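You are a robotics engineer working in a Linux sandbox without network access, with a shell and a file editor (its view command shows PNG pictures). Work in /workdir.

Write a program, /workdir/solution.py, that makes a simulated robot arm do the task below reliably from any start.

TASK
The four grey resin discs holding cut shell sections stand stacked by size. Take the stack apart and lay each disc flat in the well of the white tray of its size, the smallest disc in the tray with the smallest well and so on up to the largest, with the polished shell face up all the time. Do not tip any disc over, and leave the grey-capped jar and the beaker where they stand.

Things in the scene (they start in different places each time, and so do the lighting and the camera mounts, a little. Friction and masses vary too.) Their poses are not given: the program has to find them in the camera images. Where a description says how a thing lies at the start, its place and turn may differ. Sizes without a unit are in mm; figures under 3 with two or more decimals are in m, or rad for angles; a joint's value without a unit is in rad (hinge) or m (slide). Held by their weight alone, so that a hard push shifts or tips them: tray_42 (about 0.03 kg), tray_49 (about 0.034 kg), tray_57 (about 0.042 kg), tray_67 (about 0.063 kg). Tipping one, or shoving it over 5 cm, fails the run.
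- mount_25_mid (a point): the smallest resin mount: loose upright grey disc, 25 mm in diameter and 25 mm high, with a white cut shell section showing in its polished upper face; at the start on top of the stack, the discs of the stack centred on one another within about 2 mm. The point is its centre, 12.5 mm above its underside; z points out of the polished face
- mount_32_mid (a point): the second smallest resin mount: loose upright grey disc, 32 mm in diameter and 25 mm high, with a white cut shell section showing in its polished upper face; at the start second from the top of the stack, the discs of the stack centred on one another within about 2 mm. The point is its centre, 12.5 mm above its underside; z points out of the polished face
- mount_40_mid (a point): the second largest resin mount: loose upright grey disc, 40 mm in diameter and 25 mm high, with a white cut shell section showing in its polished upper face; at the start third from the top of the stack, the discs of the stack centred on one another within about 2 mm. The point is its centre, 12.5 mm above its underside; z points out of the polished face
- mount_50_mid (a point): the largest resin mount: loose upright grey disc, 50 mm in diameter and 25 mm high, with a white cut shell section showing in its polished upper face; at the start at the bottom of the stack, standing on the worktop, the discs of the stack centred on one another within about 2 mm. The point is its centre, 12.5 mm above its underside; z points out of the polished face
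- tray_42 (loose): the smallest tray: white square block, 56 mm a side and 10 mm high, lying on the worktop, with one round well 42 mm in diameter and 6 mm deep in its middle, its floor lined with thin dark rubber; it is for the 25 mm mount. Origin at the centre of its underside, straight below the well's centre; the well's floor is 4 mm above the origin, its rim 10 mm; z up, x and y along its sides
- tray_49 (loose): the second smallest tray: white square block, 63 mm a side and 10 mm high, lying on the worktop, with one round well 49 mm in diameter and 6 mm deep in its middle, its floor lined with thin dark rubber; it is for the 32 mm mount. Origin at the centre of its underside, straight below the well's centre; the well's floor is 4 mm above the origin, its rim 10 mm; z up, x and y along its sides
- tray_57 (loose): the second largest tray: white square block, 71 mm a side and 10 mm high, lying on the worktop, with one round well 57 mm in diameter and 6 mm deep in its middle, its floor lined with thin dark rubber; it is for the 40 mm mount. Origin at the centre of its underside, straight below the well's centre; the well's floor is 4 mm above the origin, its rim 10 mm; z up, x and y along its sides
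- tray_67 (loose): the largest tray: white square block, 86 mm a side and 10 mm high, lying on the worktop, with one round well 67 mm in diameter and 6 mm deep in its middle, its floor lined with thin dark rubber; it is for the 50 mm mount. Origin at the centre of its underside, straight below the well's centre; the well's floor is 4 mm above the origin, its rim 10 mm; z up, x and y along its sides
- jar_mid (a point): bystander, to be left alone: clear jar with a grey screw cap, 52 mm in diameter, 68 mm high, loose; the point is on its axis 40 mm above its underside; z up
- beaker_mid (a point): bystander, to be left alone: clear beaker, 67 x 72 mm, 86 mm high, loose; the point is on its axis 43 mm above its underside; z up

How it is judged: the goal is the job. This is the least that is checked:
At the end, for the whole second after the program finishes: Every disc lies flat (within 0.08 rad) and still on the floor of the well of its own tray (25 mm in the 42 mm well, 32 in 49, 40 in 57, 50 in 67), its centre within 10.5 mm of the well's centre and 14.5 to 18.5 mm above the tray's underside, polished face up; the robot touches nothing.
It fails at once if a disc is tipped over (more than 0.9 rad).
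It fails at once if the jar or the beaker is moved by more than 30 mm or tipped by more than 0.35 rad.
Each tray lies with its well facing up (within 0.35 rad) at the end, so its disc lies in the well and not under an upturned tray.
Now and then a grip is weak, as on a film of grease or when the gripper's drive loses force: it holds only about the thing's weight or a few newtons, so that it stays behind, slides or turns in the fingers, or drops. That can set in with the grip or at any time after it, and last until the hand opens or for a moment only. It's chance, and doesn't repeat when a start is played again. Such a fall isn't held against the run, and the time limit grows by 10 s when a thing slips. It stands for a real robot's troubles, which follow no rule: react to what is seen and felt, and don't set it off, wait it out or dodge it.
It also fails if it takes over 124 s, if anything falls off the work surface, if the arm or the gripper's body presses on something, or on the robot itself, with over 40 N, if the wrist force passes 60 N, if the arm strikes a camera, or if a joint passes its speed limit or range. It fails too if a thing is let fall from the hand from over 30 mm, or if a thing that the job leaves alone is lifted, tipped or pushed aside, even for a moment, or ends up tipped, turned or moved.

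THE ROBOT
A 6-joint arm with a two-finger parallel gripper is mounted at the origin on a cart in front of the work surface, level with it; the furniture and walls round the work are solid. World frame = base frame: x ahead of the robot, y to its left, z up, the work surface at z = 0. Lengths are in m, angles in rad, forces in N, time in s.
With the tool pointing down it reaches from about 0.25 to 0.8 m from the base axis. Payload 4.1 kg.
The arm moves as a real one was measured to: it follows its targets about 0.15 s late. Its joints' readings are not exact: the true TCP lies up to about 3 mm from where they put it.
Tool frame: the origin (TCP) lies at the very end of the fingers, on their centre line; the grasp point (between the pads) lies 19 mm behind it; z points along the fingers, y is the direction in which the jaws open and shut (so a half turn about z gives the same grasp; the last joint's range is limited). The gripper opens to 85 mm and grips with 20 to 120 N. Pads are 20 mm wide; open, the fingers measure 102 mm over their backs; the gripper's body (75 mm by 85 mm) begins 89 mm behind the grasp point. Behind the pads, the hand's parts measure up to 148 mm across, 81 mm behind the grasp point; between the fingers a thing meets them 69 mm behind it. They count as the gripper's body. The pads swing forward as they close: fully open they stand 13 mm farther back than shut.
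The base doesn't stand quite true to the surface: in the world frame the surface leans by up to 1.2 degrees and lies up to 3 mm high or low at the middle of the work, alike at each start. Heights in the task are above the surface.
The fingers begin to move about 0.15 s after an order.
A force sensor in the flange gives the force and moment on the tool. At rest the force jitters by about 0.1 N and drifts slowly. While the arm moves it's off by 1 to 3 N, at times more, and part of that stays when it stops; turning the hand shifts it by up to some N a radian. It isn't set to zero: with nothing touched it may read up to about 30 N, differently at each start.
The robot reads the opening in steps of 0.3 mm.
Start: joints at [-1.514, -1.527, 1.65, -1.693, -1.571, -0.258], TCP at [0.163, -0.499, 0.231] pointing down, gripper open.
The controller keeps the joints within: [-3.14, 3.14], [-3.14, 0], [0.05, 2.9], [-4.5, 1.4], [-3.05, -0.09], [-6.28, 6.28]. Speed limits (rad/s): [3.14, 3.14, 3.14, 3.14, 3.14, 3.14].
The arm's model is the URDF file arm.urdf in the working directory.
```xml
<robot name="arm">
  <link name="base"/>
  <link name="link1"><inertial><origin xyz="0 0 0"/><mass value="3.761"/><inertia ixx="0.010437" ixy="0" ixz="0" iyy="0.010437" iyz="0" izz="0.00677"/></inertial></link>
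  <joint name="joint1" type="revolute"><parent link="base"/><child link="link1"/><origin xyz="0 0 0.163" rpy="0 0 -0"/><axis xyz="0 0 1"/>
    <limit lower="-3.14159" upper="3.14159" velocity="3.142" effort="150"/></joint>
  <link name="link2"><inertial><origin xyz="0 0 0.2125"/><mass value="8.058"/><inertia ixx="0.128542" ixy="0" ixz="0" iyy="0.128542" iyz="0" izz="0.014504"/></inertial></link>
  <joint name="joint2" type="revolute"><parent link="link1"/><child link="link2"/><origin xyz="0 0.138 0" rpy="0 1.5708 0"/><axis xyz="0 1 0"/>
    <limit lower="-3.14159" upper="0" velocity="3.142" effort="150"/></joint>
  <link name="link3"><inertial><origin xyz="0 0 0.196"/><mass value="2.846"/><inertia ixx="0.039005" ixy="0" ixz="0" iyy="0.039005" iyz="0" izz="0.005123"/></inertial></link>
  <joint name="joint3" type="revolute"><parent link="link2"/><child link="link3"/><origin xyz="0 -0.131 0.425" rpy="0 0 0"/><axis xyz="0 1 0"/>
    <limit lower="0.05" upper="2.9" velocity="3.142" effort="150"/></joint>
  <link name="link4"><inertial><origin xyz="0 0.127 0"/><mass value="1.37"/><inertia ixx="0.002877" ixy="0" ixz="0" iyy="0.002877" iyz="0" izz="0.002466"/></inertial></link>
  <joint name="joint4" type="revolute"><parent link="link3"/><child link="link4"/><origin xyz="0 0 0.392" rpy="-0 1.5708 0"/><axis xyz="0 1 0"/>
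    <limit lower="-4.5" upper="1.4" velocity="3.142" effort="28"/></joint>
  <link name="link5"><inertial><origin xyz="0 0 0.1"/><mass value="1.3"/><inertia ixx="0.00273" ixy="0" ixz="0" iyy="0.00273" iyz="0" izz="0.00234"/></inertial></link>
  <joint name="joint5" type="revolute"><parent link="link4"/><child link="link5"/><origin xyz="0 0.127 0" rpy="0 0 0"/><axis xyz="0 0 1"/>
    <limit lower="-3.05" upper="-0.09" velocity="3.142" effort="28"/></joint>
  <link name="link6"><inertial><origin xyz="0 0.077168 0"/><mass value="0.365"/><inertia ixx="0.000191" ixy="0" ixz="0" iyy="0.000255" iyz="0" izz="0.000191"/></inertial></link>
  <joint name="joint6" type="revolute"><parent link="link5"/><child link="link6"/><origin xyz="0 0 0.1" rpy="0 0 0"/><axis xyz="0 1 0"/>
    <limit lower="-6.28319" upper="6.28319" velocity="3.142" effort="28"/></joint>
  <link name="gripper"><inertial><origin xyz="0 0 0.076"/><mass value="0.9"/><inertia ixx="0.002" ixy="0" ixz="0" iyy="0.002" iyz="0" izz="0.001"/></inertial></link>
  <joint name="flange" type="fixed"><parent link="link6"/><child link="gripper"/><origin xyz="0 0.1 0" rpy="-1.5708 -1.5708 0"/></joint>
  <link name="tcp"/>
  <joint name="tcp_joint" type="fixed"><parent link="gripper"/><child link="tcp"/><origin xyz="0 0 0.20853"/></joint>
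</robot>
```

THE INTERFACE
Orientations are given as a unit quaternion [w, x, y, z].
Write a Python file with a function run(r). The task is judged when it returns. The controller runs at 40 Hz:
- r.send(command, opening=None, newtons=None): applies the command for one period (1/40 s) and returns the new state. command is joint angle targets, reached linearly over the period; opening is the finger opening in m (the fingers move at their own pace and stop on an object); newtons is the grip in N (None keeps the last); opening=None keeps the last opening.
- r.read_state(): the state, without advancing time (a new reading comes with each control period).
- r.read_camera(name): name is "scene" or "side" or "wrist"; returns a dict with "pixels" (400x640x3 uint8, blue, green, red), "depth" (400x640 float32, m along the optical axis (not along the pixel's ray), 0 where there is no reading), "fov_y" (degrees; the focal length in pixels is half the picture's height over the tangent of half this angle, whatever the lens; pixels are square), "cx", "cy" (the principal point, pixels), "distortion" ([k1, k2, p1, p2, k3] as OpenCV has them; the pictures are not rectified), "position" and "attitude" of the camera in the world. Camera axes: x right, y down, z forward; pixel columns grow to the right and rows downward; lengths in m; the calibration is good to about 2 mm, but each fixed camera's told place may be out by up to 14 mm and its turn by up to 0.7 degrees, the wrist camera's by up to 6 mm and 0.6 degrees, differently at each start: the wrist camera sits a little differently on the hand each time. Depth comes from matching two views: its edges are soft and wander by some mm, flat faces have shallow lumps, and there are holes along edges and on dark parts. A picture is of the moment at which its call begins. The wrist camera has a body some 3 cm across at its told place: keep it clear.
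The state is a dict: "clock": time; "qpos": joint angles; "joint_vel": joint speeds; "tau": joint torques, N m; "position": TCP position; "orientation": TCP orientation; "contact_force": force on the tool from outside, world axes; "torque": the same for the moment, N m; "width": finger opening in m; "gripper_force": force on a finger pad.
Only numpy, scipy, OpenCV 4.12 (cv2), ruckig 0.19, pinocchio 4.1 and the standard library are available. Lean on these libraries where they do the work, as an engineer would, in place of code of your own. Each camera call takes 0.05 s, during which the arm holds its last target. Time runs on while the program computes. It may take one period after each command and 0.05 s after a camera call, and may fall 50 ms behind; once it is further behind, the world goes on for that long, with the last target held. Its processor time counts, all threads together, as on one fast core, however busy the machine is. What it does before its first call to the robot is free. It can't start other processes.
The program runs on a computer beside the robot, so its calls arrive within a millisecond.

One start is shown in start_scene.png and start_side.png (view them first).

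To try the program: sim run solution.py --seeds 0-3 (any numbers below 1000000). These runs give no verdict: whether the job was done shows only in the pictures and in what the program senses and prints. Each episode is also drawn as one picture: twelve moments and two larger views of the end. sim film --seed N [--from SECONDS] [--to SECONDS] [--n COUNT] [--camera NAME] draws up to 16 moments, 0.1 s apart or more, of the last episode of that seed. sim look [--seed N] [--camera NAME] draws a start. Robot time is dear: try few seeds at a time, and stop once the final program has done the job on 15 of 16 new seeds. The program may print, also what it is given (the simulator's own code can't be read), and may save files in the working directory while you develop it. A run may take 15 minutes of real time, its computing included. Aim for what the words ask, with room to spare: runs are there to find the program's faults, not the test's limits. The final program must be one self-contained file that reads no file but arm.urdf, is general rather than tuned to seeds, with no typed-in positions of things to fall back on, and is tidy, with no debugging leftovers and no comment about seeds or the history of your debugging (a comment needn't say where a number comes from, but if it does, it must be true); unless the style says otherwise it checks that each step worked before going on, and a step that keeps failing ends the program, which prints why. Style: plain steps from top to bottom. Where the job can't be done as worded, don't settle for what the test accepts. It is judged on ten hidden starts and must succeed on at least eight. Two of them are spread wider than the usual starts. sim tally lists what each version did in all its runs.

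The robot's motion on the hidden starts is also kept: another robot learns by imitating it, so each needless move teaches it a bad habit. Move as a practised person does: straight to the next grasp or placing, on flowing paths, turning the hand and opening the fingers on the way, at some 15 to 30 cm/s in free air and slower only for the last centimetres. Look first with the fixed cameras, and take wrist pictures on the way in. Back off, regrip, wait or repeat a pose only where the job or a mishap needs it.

View /workdir/start_scene.png

View /workdir/start_side.png

```bash
cd /workdir; ls -la; sim --help; cat arm.urdf | head -5; nproc; python3 -c "import cv2,scipy,pinocchio,ruckig;print('ok')"; python3 -c "import matplotlib"
```

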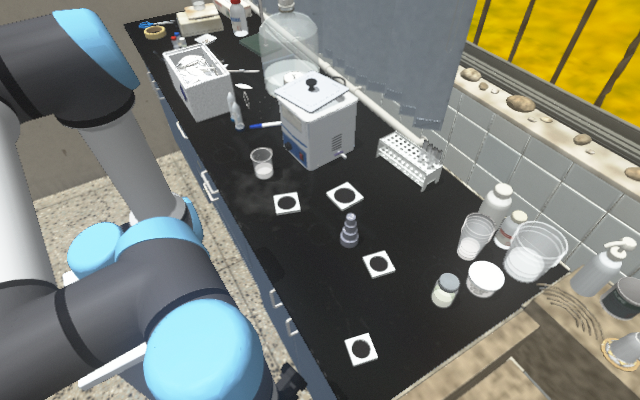

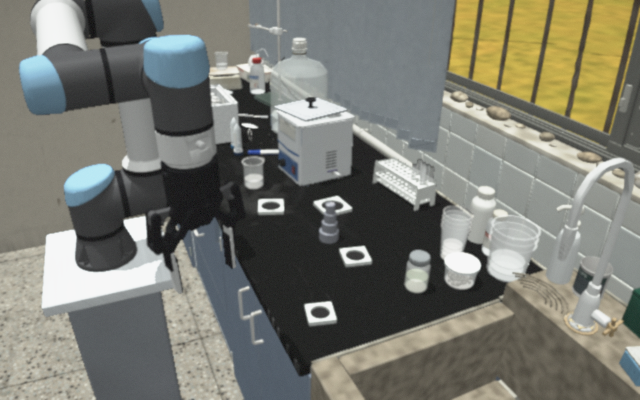

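```text
total 792
drwxr-xr-x  3 agent agent   4096 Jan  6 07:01 .
drwxr-xr-x 23 root  root    4096 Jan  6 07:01 ..
-rw-r--r--  1 agent agent   2854 Jan  1  1970 arm.urdf
drwxr-xr-x  2 agent agent   4096 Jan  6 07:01 pics
-rw-r--r--  1 agent agent 405759 Jan  1  1970 start_scene.png
-rw-r--r--  1 agent agent 383056 Jan  1  1970 start_side.png
usage: sim [-h] {run,look,film,tally} ...

positional arguments:
  {run,look,film,tally}

options:
  -h, --help            show this help message and exit
<robot name="arm">
  <link name="base"/>
  <link name="link1"><inertial><origin xyz="0 0 0"/><mass value="3.761"/><inertia ixx="0.010437" ixy="0" ixz="0" iyy="0.010437" iyz="0" izz="0.00677"/></inertial></link>
  <joint name="joint1" type="revolute"><parent link="base"/><child link="link1"/><origin xyz="0 0 0.163" rpy="0 0 -0"/><axis xyz="0 0 1"/>
    <limit lower="-3.14159" upper="3.14159" velocity="3.142" effort="150"/></joint>
4
ok
Traceback (most recent call last):
  File "<string>", line 1, in <module>
    import matplotlib
ModuleNotFoundError: No module named 'matplotlib'
```

```bash
cd /workdir; for c in run look film tally; do sim $c --help; done; ls pics; for s in 1 2 3 4 5 6; do sim look --seed $s --camera scene; done; sim look --seed 1 --camera wrist; ls pics
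```

```text
usage: sim run [-h] [--seeds SEEDS] [--film] program

positional arguments:
  program

options:
  -h, --help     show this help message and exit
  --seeds SEEDS
  --film
usage: sim look [-h] [--seed SEED] [--camera CAMERA]

options:
  -h, --help       show this help message and exit
  --seed SEED
  --camera CAMERA
usage: sim film [-h] [--seed SEED] [--from START] [--to STOP] [--n N]
                [--camera CAMERA]

options:
  -h, --help       show this help message and exit
  --seed SEED
  --from START
  --to STOP
  --n N
  --camera CAMERA
usage: sim tally [-h] [program]

positional arguments:
  program

options:
  -h, --help  show this help message and exit
picture: /workdir/pics/look_1.png
picture: /workdir/pics/look_2.png
picture: /workdir/pics/look_3.png
picture: /workdir/pics/look_4.png
picture: /workdir/pics/look_5.png
picture: /workdir/pics/look_6.png
picture: /workdir/pics/look_7.png
look_1.png
look_2.png
look_3.png
look_4.png
look_5.png
look_6.png
look_7.png
```

```bash
cd /workdir; python3 -c "
import cv2,numpy as np
a=[cv2.imread(f'pics/look_{i}.png') for i in range(1,8)]
print([x.shape for x in a])
a.append(a[0]*0)
cv2.imwrite('m.png',np.vstack([np.hstack(a[i:i+2]) for i in (0,2,4,6)]))"
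```

View /workdir/m.png

```text
[(400, 640, 3), (400, 640, 3), (400, 640, 3), (400, 640, 3), (400, 640, 3), (400, 640, 3), (400, 640, 3)]
```

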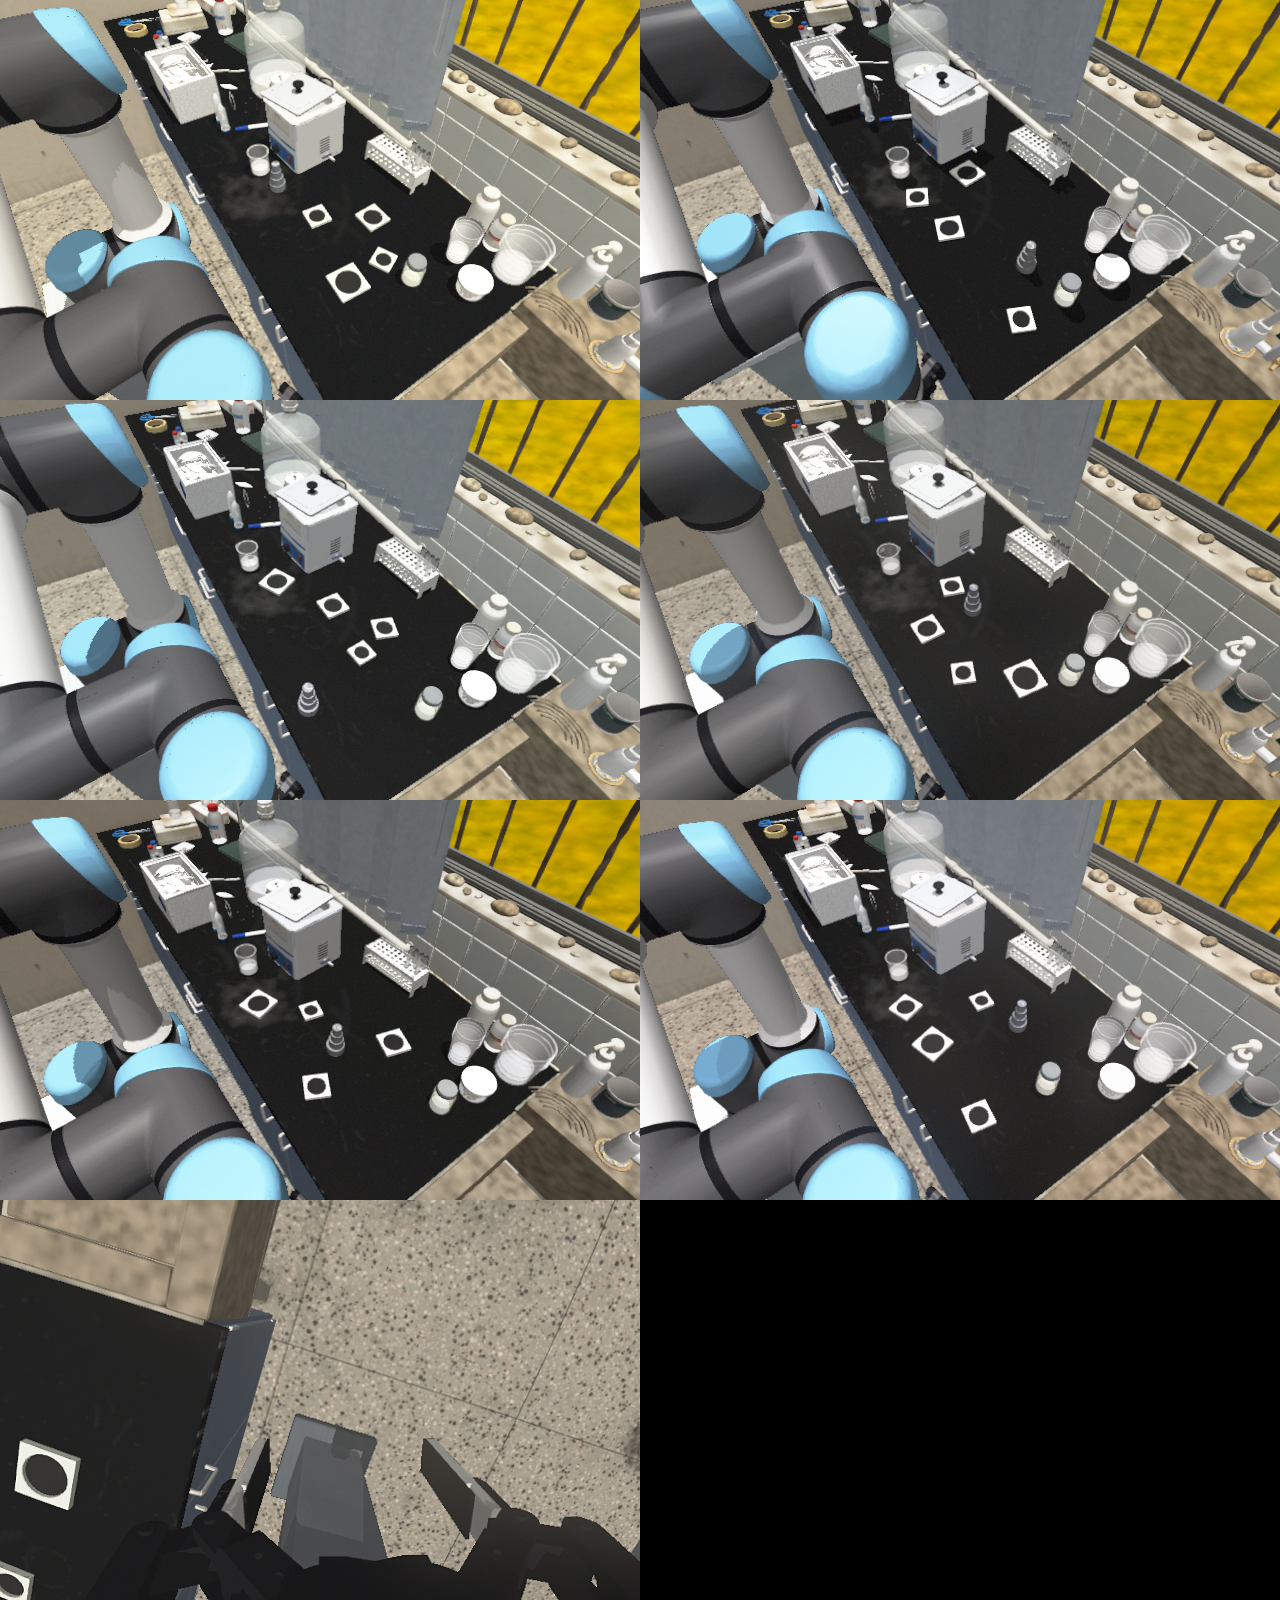

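```bash
cd /workdir; mkdir -p data; cat > grab.py <<'E'
import pickle,os,time,numpy as np
def run(r):
    d={n:r.read_camera(n) for n in("scene","side","wrist")}
    d['scene2']=r.read_camera('scene')
    d['state']=r.read_state()
    n=len([f for f in os.listdir('data') if f.startswith('g')])
    pickle.dump(d,open(f'data/g{time.time_ns()}.pkl','wb'))
    for k in("scene","side","wrist"): print(k,{a:np.round(b,4) for a,b in d[k].items() if a not in('pixels','depth')})
    print(d['state'])
E
time sim run grab.py --seeds 1-6; ls data
```

```text
seed 1: ran (1.5 s)
  peaks (forces smoothed over 0.04 s; joint_speed as a share of its limit): {'wrist_N': 0.05, 'joint_speed': 0.0}
  printed:
    scene {'fov_y': np.float64(56.5813), 'cx': np.float64(319.0909), 'cy': np.float64(201.2603), 'distortion': array([0.0218, 0.    , 0.    , 0.    , 0.    ]), 'position': array([ 0.1901, -0.5951,  0.844 ]), 'attitude': array([-0.335 ,  0.9003, -0.2587,  0.102 ])}
    side {'fov_y': np.float64(44.0585), 'cx': np.float64(315.0847), 'cy': np.float64(197.9949), 'distortion': array([-0.1189,  0.    ,  0.    ,  0.    ,  0.    ]), 'position': array([ 0.0475, -1.1031,  0.714 ]), 'attitude': array([-0.4891,  0.8453, -0.186 ,  0.1077])}
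    wrist {'fov_y': np.float64(61.7025), 'cx': np.float64(318.2263), 'cy': np.float64(199.9759), 'distortion': array([-0.0555,  0.    ,  0.    ,  0.    ,  0.    ]), 'position': array([ 0.2043, -0.5636,  0.4194]), 'attitude': array([-0.0193, -0.155 ,  0.9802,  0.1221])}
    {'clock': 0.2, 'qpos': array([-1.5141  , -1.527096,  1.649604, -1.6932  , -1.5708  , -0.258096]), 'joint_vel': array([ 8.95128505e-05,  4.54387301e-04,  1.29764426e-04, -7.82879975e-04,
            5.21928781e-04,  7.83243147e-04]), 'tau': array([ 1.90023487e-01, -2.54984942e+01, -2.29044592e+01, -2.49633115e+00,
           -2.57560224e-03, -1.07416058e-02]), 'position': array([ 0.162547  , -0.49918782,  0.23115472]), 'orientation': array([-3.92447429e-05,  8.09203005e-01, -5.87529143e-01, -3.44128362e-05]), 'contact_force': array([  2.23119112, -14.92932634,  -6.93733246]), 'torque': array([ 0.03991433, -0.01105975,  0.03432916]), 'gripper_force': 0.0, 'width': 0.08556}
seed 2: ran (1.5 s)
  peaks (forces smoothed over 0.04 s; joint_speed as a share of its limit): {'wrist_N': 0.05, 'joint_speed': 0.0}
  printed:
    scene {'fov_y': np.float64(56.5813), 'cx': np.float64(319.0909), 'cy': np.float64(201.2603), 'distortion': array([0.0218, 0.    , 0.    , 0.    , 0.    ]), 'position': array([ 0.1632, -0.6096,  0.8498]), 'attitude': array([-0.3306,  0.9034, -0.254 ,  0.0999])}
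    side {'fov_y': np.float64(44.0585), 'cx': np.float64(315.0847), 'cy': np.float64(197.9949), 'distortion': array([-0.1189,  0.    ,  0.    ,  0.    ,  0.    ]), 'position': array([ 0.0548, -1.1033,  0.7105]), 'attitude': array([-0.5091,  0.8341, -0.182 ,  0.1096])}
    wrist {'fov_y': np.float64(61.7025), 'cx': np.float64(318.2263), 'cy': np.float64(199.9759), 'distortion': array([-0.0555,  0.    ,  0.    ,  0.    ,  0.    ]), 'position': array([ 0.2043, -0.5636,  0.4194]), 'attitude': array([-0.0193, -0.155 ,  0.9802,  0.1221])}
    {'clock': 0.2, 'qpos': array([-1.5141  , -1.527096,  1.649604, -1.6932  , -1.5708  , -0.258096]), 'joint_vel': array([ 1.02786160e-04, -4.74781644e-04,  9.83531089e-04,  1.63116988e-04,
           -3.59214326e-04,  9.79497073e-05]), 'tau': array([ 1.98217168e-01, -2.54875722e+01, -2.29050234e+01, -2.50601599e+00,
            1.47065000e-02, -2.72008503e-02]), 'position': array([ 0.162547  , -0.49918782,  0.23115472]), 'orientation': array([-3.92447429e-05,  8.09203005e-01, -5.87529143e-01, -3.44128362e-05]), 'contact_force': array([ -0.77223611,  -5.8900902 , -22.73747595]), 'torque': array([ 0.11485767, -0.342858  ,  0.08989423]), 'gripper_force': 0.0, 'width': 0.08556}
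seed 3: ran (1.5 s)
  peaks (forces smoothed over 0.04 s; joint_speed as a share of its limit): {'wrist_N': 0.05, 'joint_speed': 0.0}
  printed:
    scene {'fov_y': np.float64(56.5813), 'cx': np.float64(319.0909), 'cy': np.float64(201.2603), 'distortion': array([0.0218, 0.    , 0.    , 0.    , 0.    ]), 'position': array([ 0.1753, -0.5961,  0.8545]), 'attitude': array([-0.3317,  0.9087, -0.2315,  0.103 ])}
    side {'fov_y': np.float64(44.0585), 'cx': np.float64(315.0847), 'cy': np.float64(197.9949), 'distortion': array([-0.1189,  0.    ,  0.    ,  0.    ,  0.    ]), 'position': array([ 0.0292, -1.1022,  0.7085]), 'attitude': array([-0.4939,  0.8434, -0.1704,  0.1252])}
    wrist {'fov_y': np.float64(61.7025), 'cx': np.float64(318.2263), 'cy': np.float64(199.9759), 'distortion': array([-0.0555,  0.    ,  0.    ,  0.    ,  0.    ]), 'position': array([ 0.2043, -0.5636,  0.4194]), 'attitude': array([-0.0193, -0.155 ,  0.9802,  0.1221])}
    {'clock': 0.2, 'qpos': array([-1.5141  , -1.527096,  1.649604, -1.6932  , -1.5708  , -0.258096]), 'joint_vel': array([ 0.00052917,  0.00026474,  0.00055335,  0.00045943,  0.00033096,
           -0.00116565]), 'tau': array([ 1.98353297e-01, -2.54741378e+01, -2.28940455e+01, -2.49912840e+00,
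           -1.10009067e-02,  8.69868183e-03]), 'position': array([ 0.162547  , -0.49918782,  0.23115472]), 'orientation': array([-3.92447429e-05,  8.09203005e-01, -5.87529143e-01, -3.44128362e-05]), 'contact_force': array([ 7.41273149, -0.24954455,  0.74777596]), 'torque': array([-0.01359265, -0.09141076,  0.05382358]), 'gripper_force': 0.0, 'width': 0.08556}
seed 4: ran (1.5 s)
  peaks (forces smoothed over 0.04 s; joint_speed as a share of its limit): {'wrist_N': 0.05, 'joint_speed': 0.0}
  printed:
    scene {'fov_y': np.float64(56.5813), 'cx': np.float64(319.0909), 'cy': np.float64(201.2603), 'distortion': array([0.0218, 0.    , 0.    , 0.    , 0.    ]), 'position': array([ 0.1808, -0.5874,  0.8727]), 'attitude': array([-0.317 ,  0.9074, -0.2583,  0.0971])}
    side {'fov_y': np.float64(44.0585), 'cx': np.float64(315.0847), 'cy': np.float64(197.9949), 'distortion': array([-0.1189,  0.    ,  0.    ,  0.    ,  0.    ]), 'position': array([ 0.0362, -1.1046,  0.7148]), 'attitude': array([-0.4981,  0.8402, -0.1775,  0.1206])}
    wrist {'fov_y': np.float64(61.7025), 'cx': np.float64(318.2263), 'cy': np.float64(199.9759), 'distortion': array([-0.0555,  0.    ,  0.    ,  0.    ,  0.    ]), 'position': array([ 0.2043, -0.5636,  0.4194]), 'attitude': array([-0.0193, -0.155 ,  0.9802,  0.1221])}
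    {'clock': 0.2, 'qpos': array([-1.5141  , -1.527096,  1.649604, -1.6932  , -1.5708  , -0.258096]), 'joint_vel': array([ 4.71564350e-05,  4.53755048e-04, -6.10832812e-04, -3.45070698e-04,
           -9.41307303e-04, -4.31826514e-04]), 'tau': array([ 2.07902490e-01, -2.54867322e+01, -2.29022939e+01, -2.48637808e+00,
            7.76913624e-04,  1.18473828e-03]), 'position': array([ 0.162547  , -0.49918782,  0.23115472]), 'orientation': array([-3.92447429e-05,  8.09203005e-01, -5.87529143e-01, -3.44128362e-05]), 'contact_force': array([-18.11418419,  -1.4855763 ,  -5.7851073 ]), 'torque': array([-0.08642355,  0.5085859 ,  0.13673527]), 'gripper_force': 0.0, 'width': 0.08556}
seed 5: ran (1.5 s)
  peaks (forces smoothed over 0.04 s; joint_speed as a share of its limit): {'wrist_N': 0.05, 'joint_speed': 0.0}
  printed:
    scene {'fov_y': np.float64(56.5813), 'cx': np.float64(319.0909), 'cy': np.float64(201.2603), 'distortion': array([0.0218, 0.    , 0.    , 0.    , 0.    ]), 'position': array([ 0.1811, -0.5831,  0.8467]), 'attitude': array([-0.3373,  0.8959, -0.2698,  0.1036])}
    side {'fov_y': np.float64(44.0585), 'cx': np.float64(315.0847), 'cy': np.float64(197.9949), 'distortion': array([-0.1189,  0.    ,  0.    ,  0.    ,  0.    ]), 'position': array([ 0.0541, -1.1143,  0.7045]), 'attitude': array([-0.5075,  0.8377, -0.1744,  0.101 ])}
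    wrist {'fov_y': np.float64(61.7025), 'cx': np.float64(318.2263), 'cy': np.float64(199.9759), 'distortion': array([-0.0555,  0.    ,  0.    ,  0.    ,  0.    ]), 'position': array([ 0.2043, -0.5636,  0.4194]), 'attitude': array([-0.0193, -0.155 ,  0.9802,  0.1221])}
    {'clock': 0.2, 'qpos': array([-1.5141  , -1.527096,  1.649604, -1.6932  , -1.5708  , -0.258096]), 'joint_vel': array([ 0.0018545 ,  0.00032247,  0.0006699 ,  0.00020126, -0.00045842,
           -0.00049392]), 'tau': array([ 1.69824399e-01, -2.54916588e+01, -2.28983828e+01, -2.50250237e+00,
            5.30049073e-03,  2.95111494e-02]), 'position': array([ 0.162547  , -0.49918782,  0.23115472]), 'orientation': array([-3.92447429e-05,  8.09203005e-01, -5.87529143e-01, -3.44128362e-05]), 'contact_force': array([  3.49488571, -18.48843084,  -3.34109325]), 'torque': array([-1.24333411, -0.14271486, -0.56767517]), 'gripper_force': 0.0, 'width': 0.08556}
seed 6: ran (1.5 s)
  peaks (forces smoothed over 0.04 s; joint_speed as a share of its limit): {'wrist_N': 0.05, 'joint_speed': 0.0}
  printed:
    scene {'fov_y': np.float64(56.5813), 'cx': np.float64(319.0909), 'cy': np.float64(201.2603), 'distortion': array([0.0218, 0.    , 0.    , 0.    , 0.    ]), 'position': array([ 0.1899, -0.5808,  0.873 ]), 'attitude': array([-0.3285,  0.9022, -0.2621,  0.0969])}
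    side {'fov_y': np.float64(44.0585), 'cx': np.float64(315.0847), 'cy': np.float64(197.9949), 'distortion': array([-0.1189,  0.    ,  0.    ,  0.    ,  0.    ]), 'position': array([ 0.0292, -1.1047,  0.7203]), 'attitude': array([-0.4998,  0.8399, -0.1758,  0.1176])}
    wrist {'fov_y': np.float64(61.7025), 'cx': np.float64(318.2263), 'cy': np.float64(199.9759), 'distortion': array([-0.0555,  0.    ,  0.    ,  0.    ,  0.    ]), 'position': array([ 0.2043, -0.5636,  0.4194]), 'attitude': array([-0.0193, -0.155 ,  0.9802,  0.1221])}
    {'clock': 0.2, 'qpos': array([-1.5141  , -1.527096,  1.649604, -1.6932  , -1.5708  , -0.258096]), 'joint_vel': array([-3.55862626e-04,  1.22090209e-03, -6.32815807e-04,  1.00417550e-05,
            4.33433596e-04, -7.07584655e-04]), 'tau': array([ 1.76236975e-01, -2.54831281e+01, -2.28994874e+01, -2.47739830e+00,
           -1.33885184e-02, -1.32631089e-03]), 'position': array([ 0.162547  , -0.49918782,  0.23115472]), 'orientation': array([-3.92447429e-05,  8.09203005e-01, -5.87529143e-01, -3.44128362e-05]), 'contact_force': array([-8.0465089 , 20.64702904,  2.05361399]), 'torque': array([ 0.64355709,  0.3256634 , -0.59205462]), 'gripper_force': 0.0, 'width': 0.08556}
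6 run
g1799219097159615205.pkl
g1799219098449520306.pkl
g1799219098648887827.pkl
g1799219099387447486.pkl
g1799219111636058197.pkl
g1799219112932478153.pkl

real	0m39.747s
user	0m0.091s
sys	0m0.021s
```

```bash
cd /workdir; cat > v.py <<'E'
import pickle,glob,cv2,numpy as np
from scipy.spatial.transform import Rotation as Ro
def rot(q): return Ro.from_quat([q[1],q[2],q[3],q[0]]).as_matrix()
def cloud(c):
    f=200/np.tan(np.radians(c['fov_y'])/2);K=np.array([[f,0,c['cx']],[0,f,c['cy']],[0,0,1]])
    u,v=np.meshgrid(np.arange(640.),np.arange(400.))
    n=cv2.undistortPoints(np.stack([u,v],-1).reshape(-1,1,2),K,np.array(c['distortion'])).reshape(400,640,2)
    ray=np.dstack([n,np.ones((400,640))])
    return (ray*c['depth'][...,None])@rot(c['attitude']).T+c['position']
def hm(c,lo=-.02,hi=.12):
    P=cloud(c);z=np.clip((P[...,2]-lo)/(hi-lo),0,1)
    im=cv2.applyColorMap((z*255).astype(np.uint8),cv2.COLORMAP_TURBO);im[c['depth']==0]=0
    return im
def top(c,lo=-.02,hi=.2):
    P=cloud(c)[c['depth']>0];col=c['pixels'][c['depth']>0]
    o=np.argsort(P[:,2]);P=P[o];col=col[o]
    k=(P[:,2]<.4)&(P[:,2]>-.05);P=P[k];col=col[k]
    i=((1.0-P[:,0])/.002).astype(int);j=((.6-P[:,1])/.002).astype(int)
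    k=(i>=0)&(i<450)&(j>=0)&(j<600)
    a=np.zeros((450,600,3),np.uint8);b=a.copy();a[i[k],j[k]]=col[k]
    b[i[k],j[k]]=cv2.applyColorMap((np.clip((P[k,2]-lo)/(hi-lo),0,1)*255).astype(np.uint8)[:,None],cv2.COLORMAP_TURBO)[:,0]
    return np.hstack([a,b])
if __name__=='__main__':
    fs=sorted(glob.glob('data/g*'))
    d=pickle.load(open(fs[0],'rb'))
    cv2.imwrite('m.png',np.vstack([np.hstack([d[k]['pixels'],hm(d[k])]) for k in('scene','side','wrist')]))
    cv2.imwrite('m2.png',np.vstack([top(d[k]) for k in('scene','side')]))
    s=d['state'];R=rot(s['orientation']);print(R,R.T@(d['wrist']['position']-s['position']),R.T@rot(d['wrist']['attitude']))
E
python3 v.py
```

View /workdir/m.png

View /workdir/m2.png

```text
[[ 3.09619009e-01 -9.50860699e-01 -9.57908062e-06]
 [-9.50860694e-01 -3.09619009e-01  1.03951016e-04]
 [-1.01808801e-04 -2.30768394e-05 -9.99999995e-01]] [ 0.0741248  -0.0197447  -0.18822227] [[-1.16155760e-03 -9.69478560e-01 -2.45173351e-01]
 [ 9.99999323e-01 -1.10940433e-03 -3.50825659e-04]
 [ 6.81215781e-05 -2.45173592e-01  9.69479193e-01]]
```

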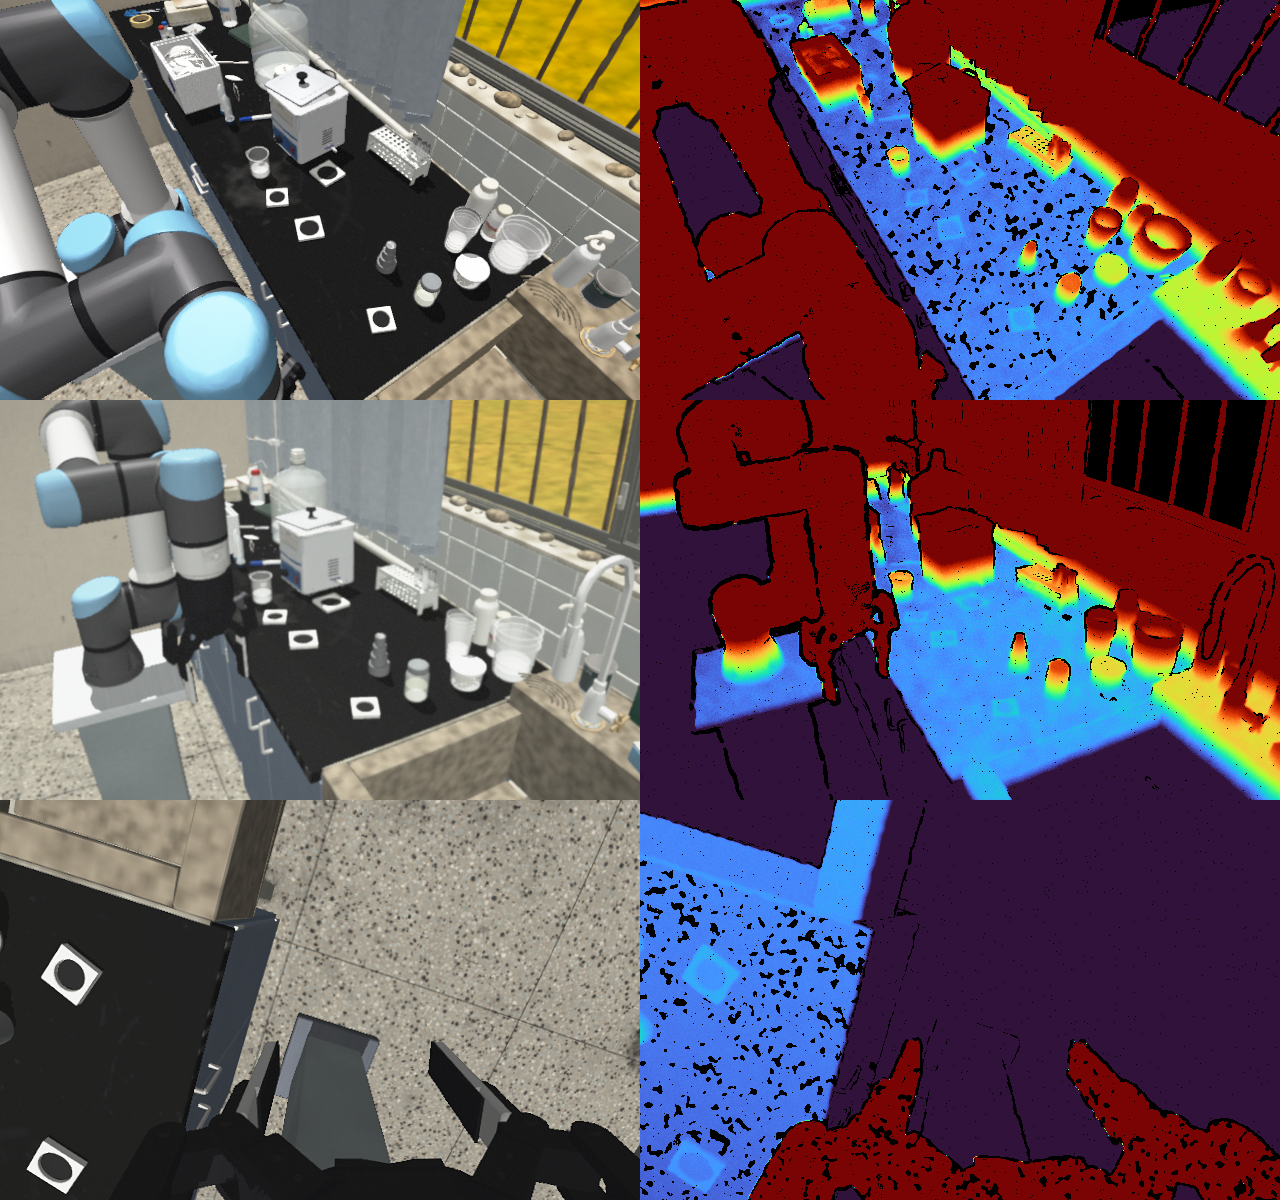

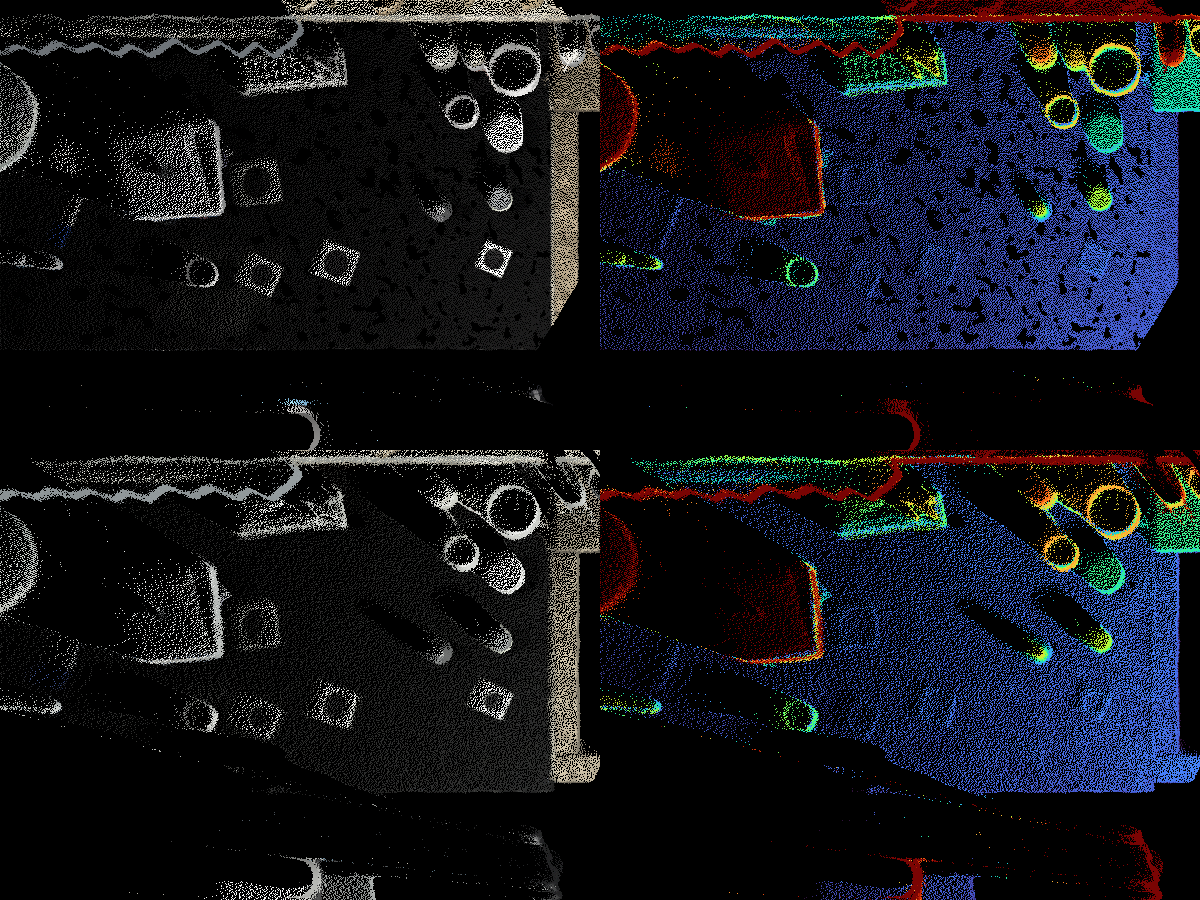

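```bash
cd /workdir; cat > v2.py <<'E'
from v import *
rows=[]
for f in sorted(glob.glob('data/g*')):
    d=pickle.load(open(f,'rb'));c=d['wrist'];s=d['state']
    P=(cloud(c)-s['position'])@rot(s['orientation'])
    z=np.clip((P[...,2]+.06)/.07,0,1);im=cv2.applyColorMap((z*255).astype(np.uint8),cv2.COLORMAP_TURBO);im[c['depth']==0]=0
    g=(255*(c['pixels']/255)**.6).astype(np.uint8)
    rows.append(cv2.resize(np.hstack([a[220:330,x:x+100] for a in (g,im) for x in(210,400)]),None,fx=3,fy=3,interpolation=cv2.INTER_NEAREST))
cv2.imwrite('m.png',np.vstack(rows[:4]))
rows=[]
for f in sorted(glob.glob('data/g*'))[:3]:
    d=pickle.load(open(f,'rb'));c=d['wrist'];s=d['state']
    P=((cloud(c)-s['position'])@rot(s['orientation']))[(c['depth']>0)&(c['depth']<.25)]*1000
    a=np.zeros((450,1300,3),np.uint8)
    for x,y,z in P:
        i=int(-z*3+30);j=int(y*3+300)
        if 0<=i<450 and 0<=j<600:a[i,j]=255
        j=int(x*3+(800 if y<0 else 1100))
        if 0<=i<450 and 600<=j<1300:a[i,j]=255
    a[30::30,:,2]=150;a[:,0:600:30,2]=150;a[:,620::30,2]=150;a[:,[300,800,1100],1]=200
    rows.append(a)
cv2.imwrite('m2.png',np.vstack(rows))
E
python3 v2.py
```

View /workdir/m.png

View /workdir/m2.png

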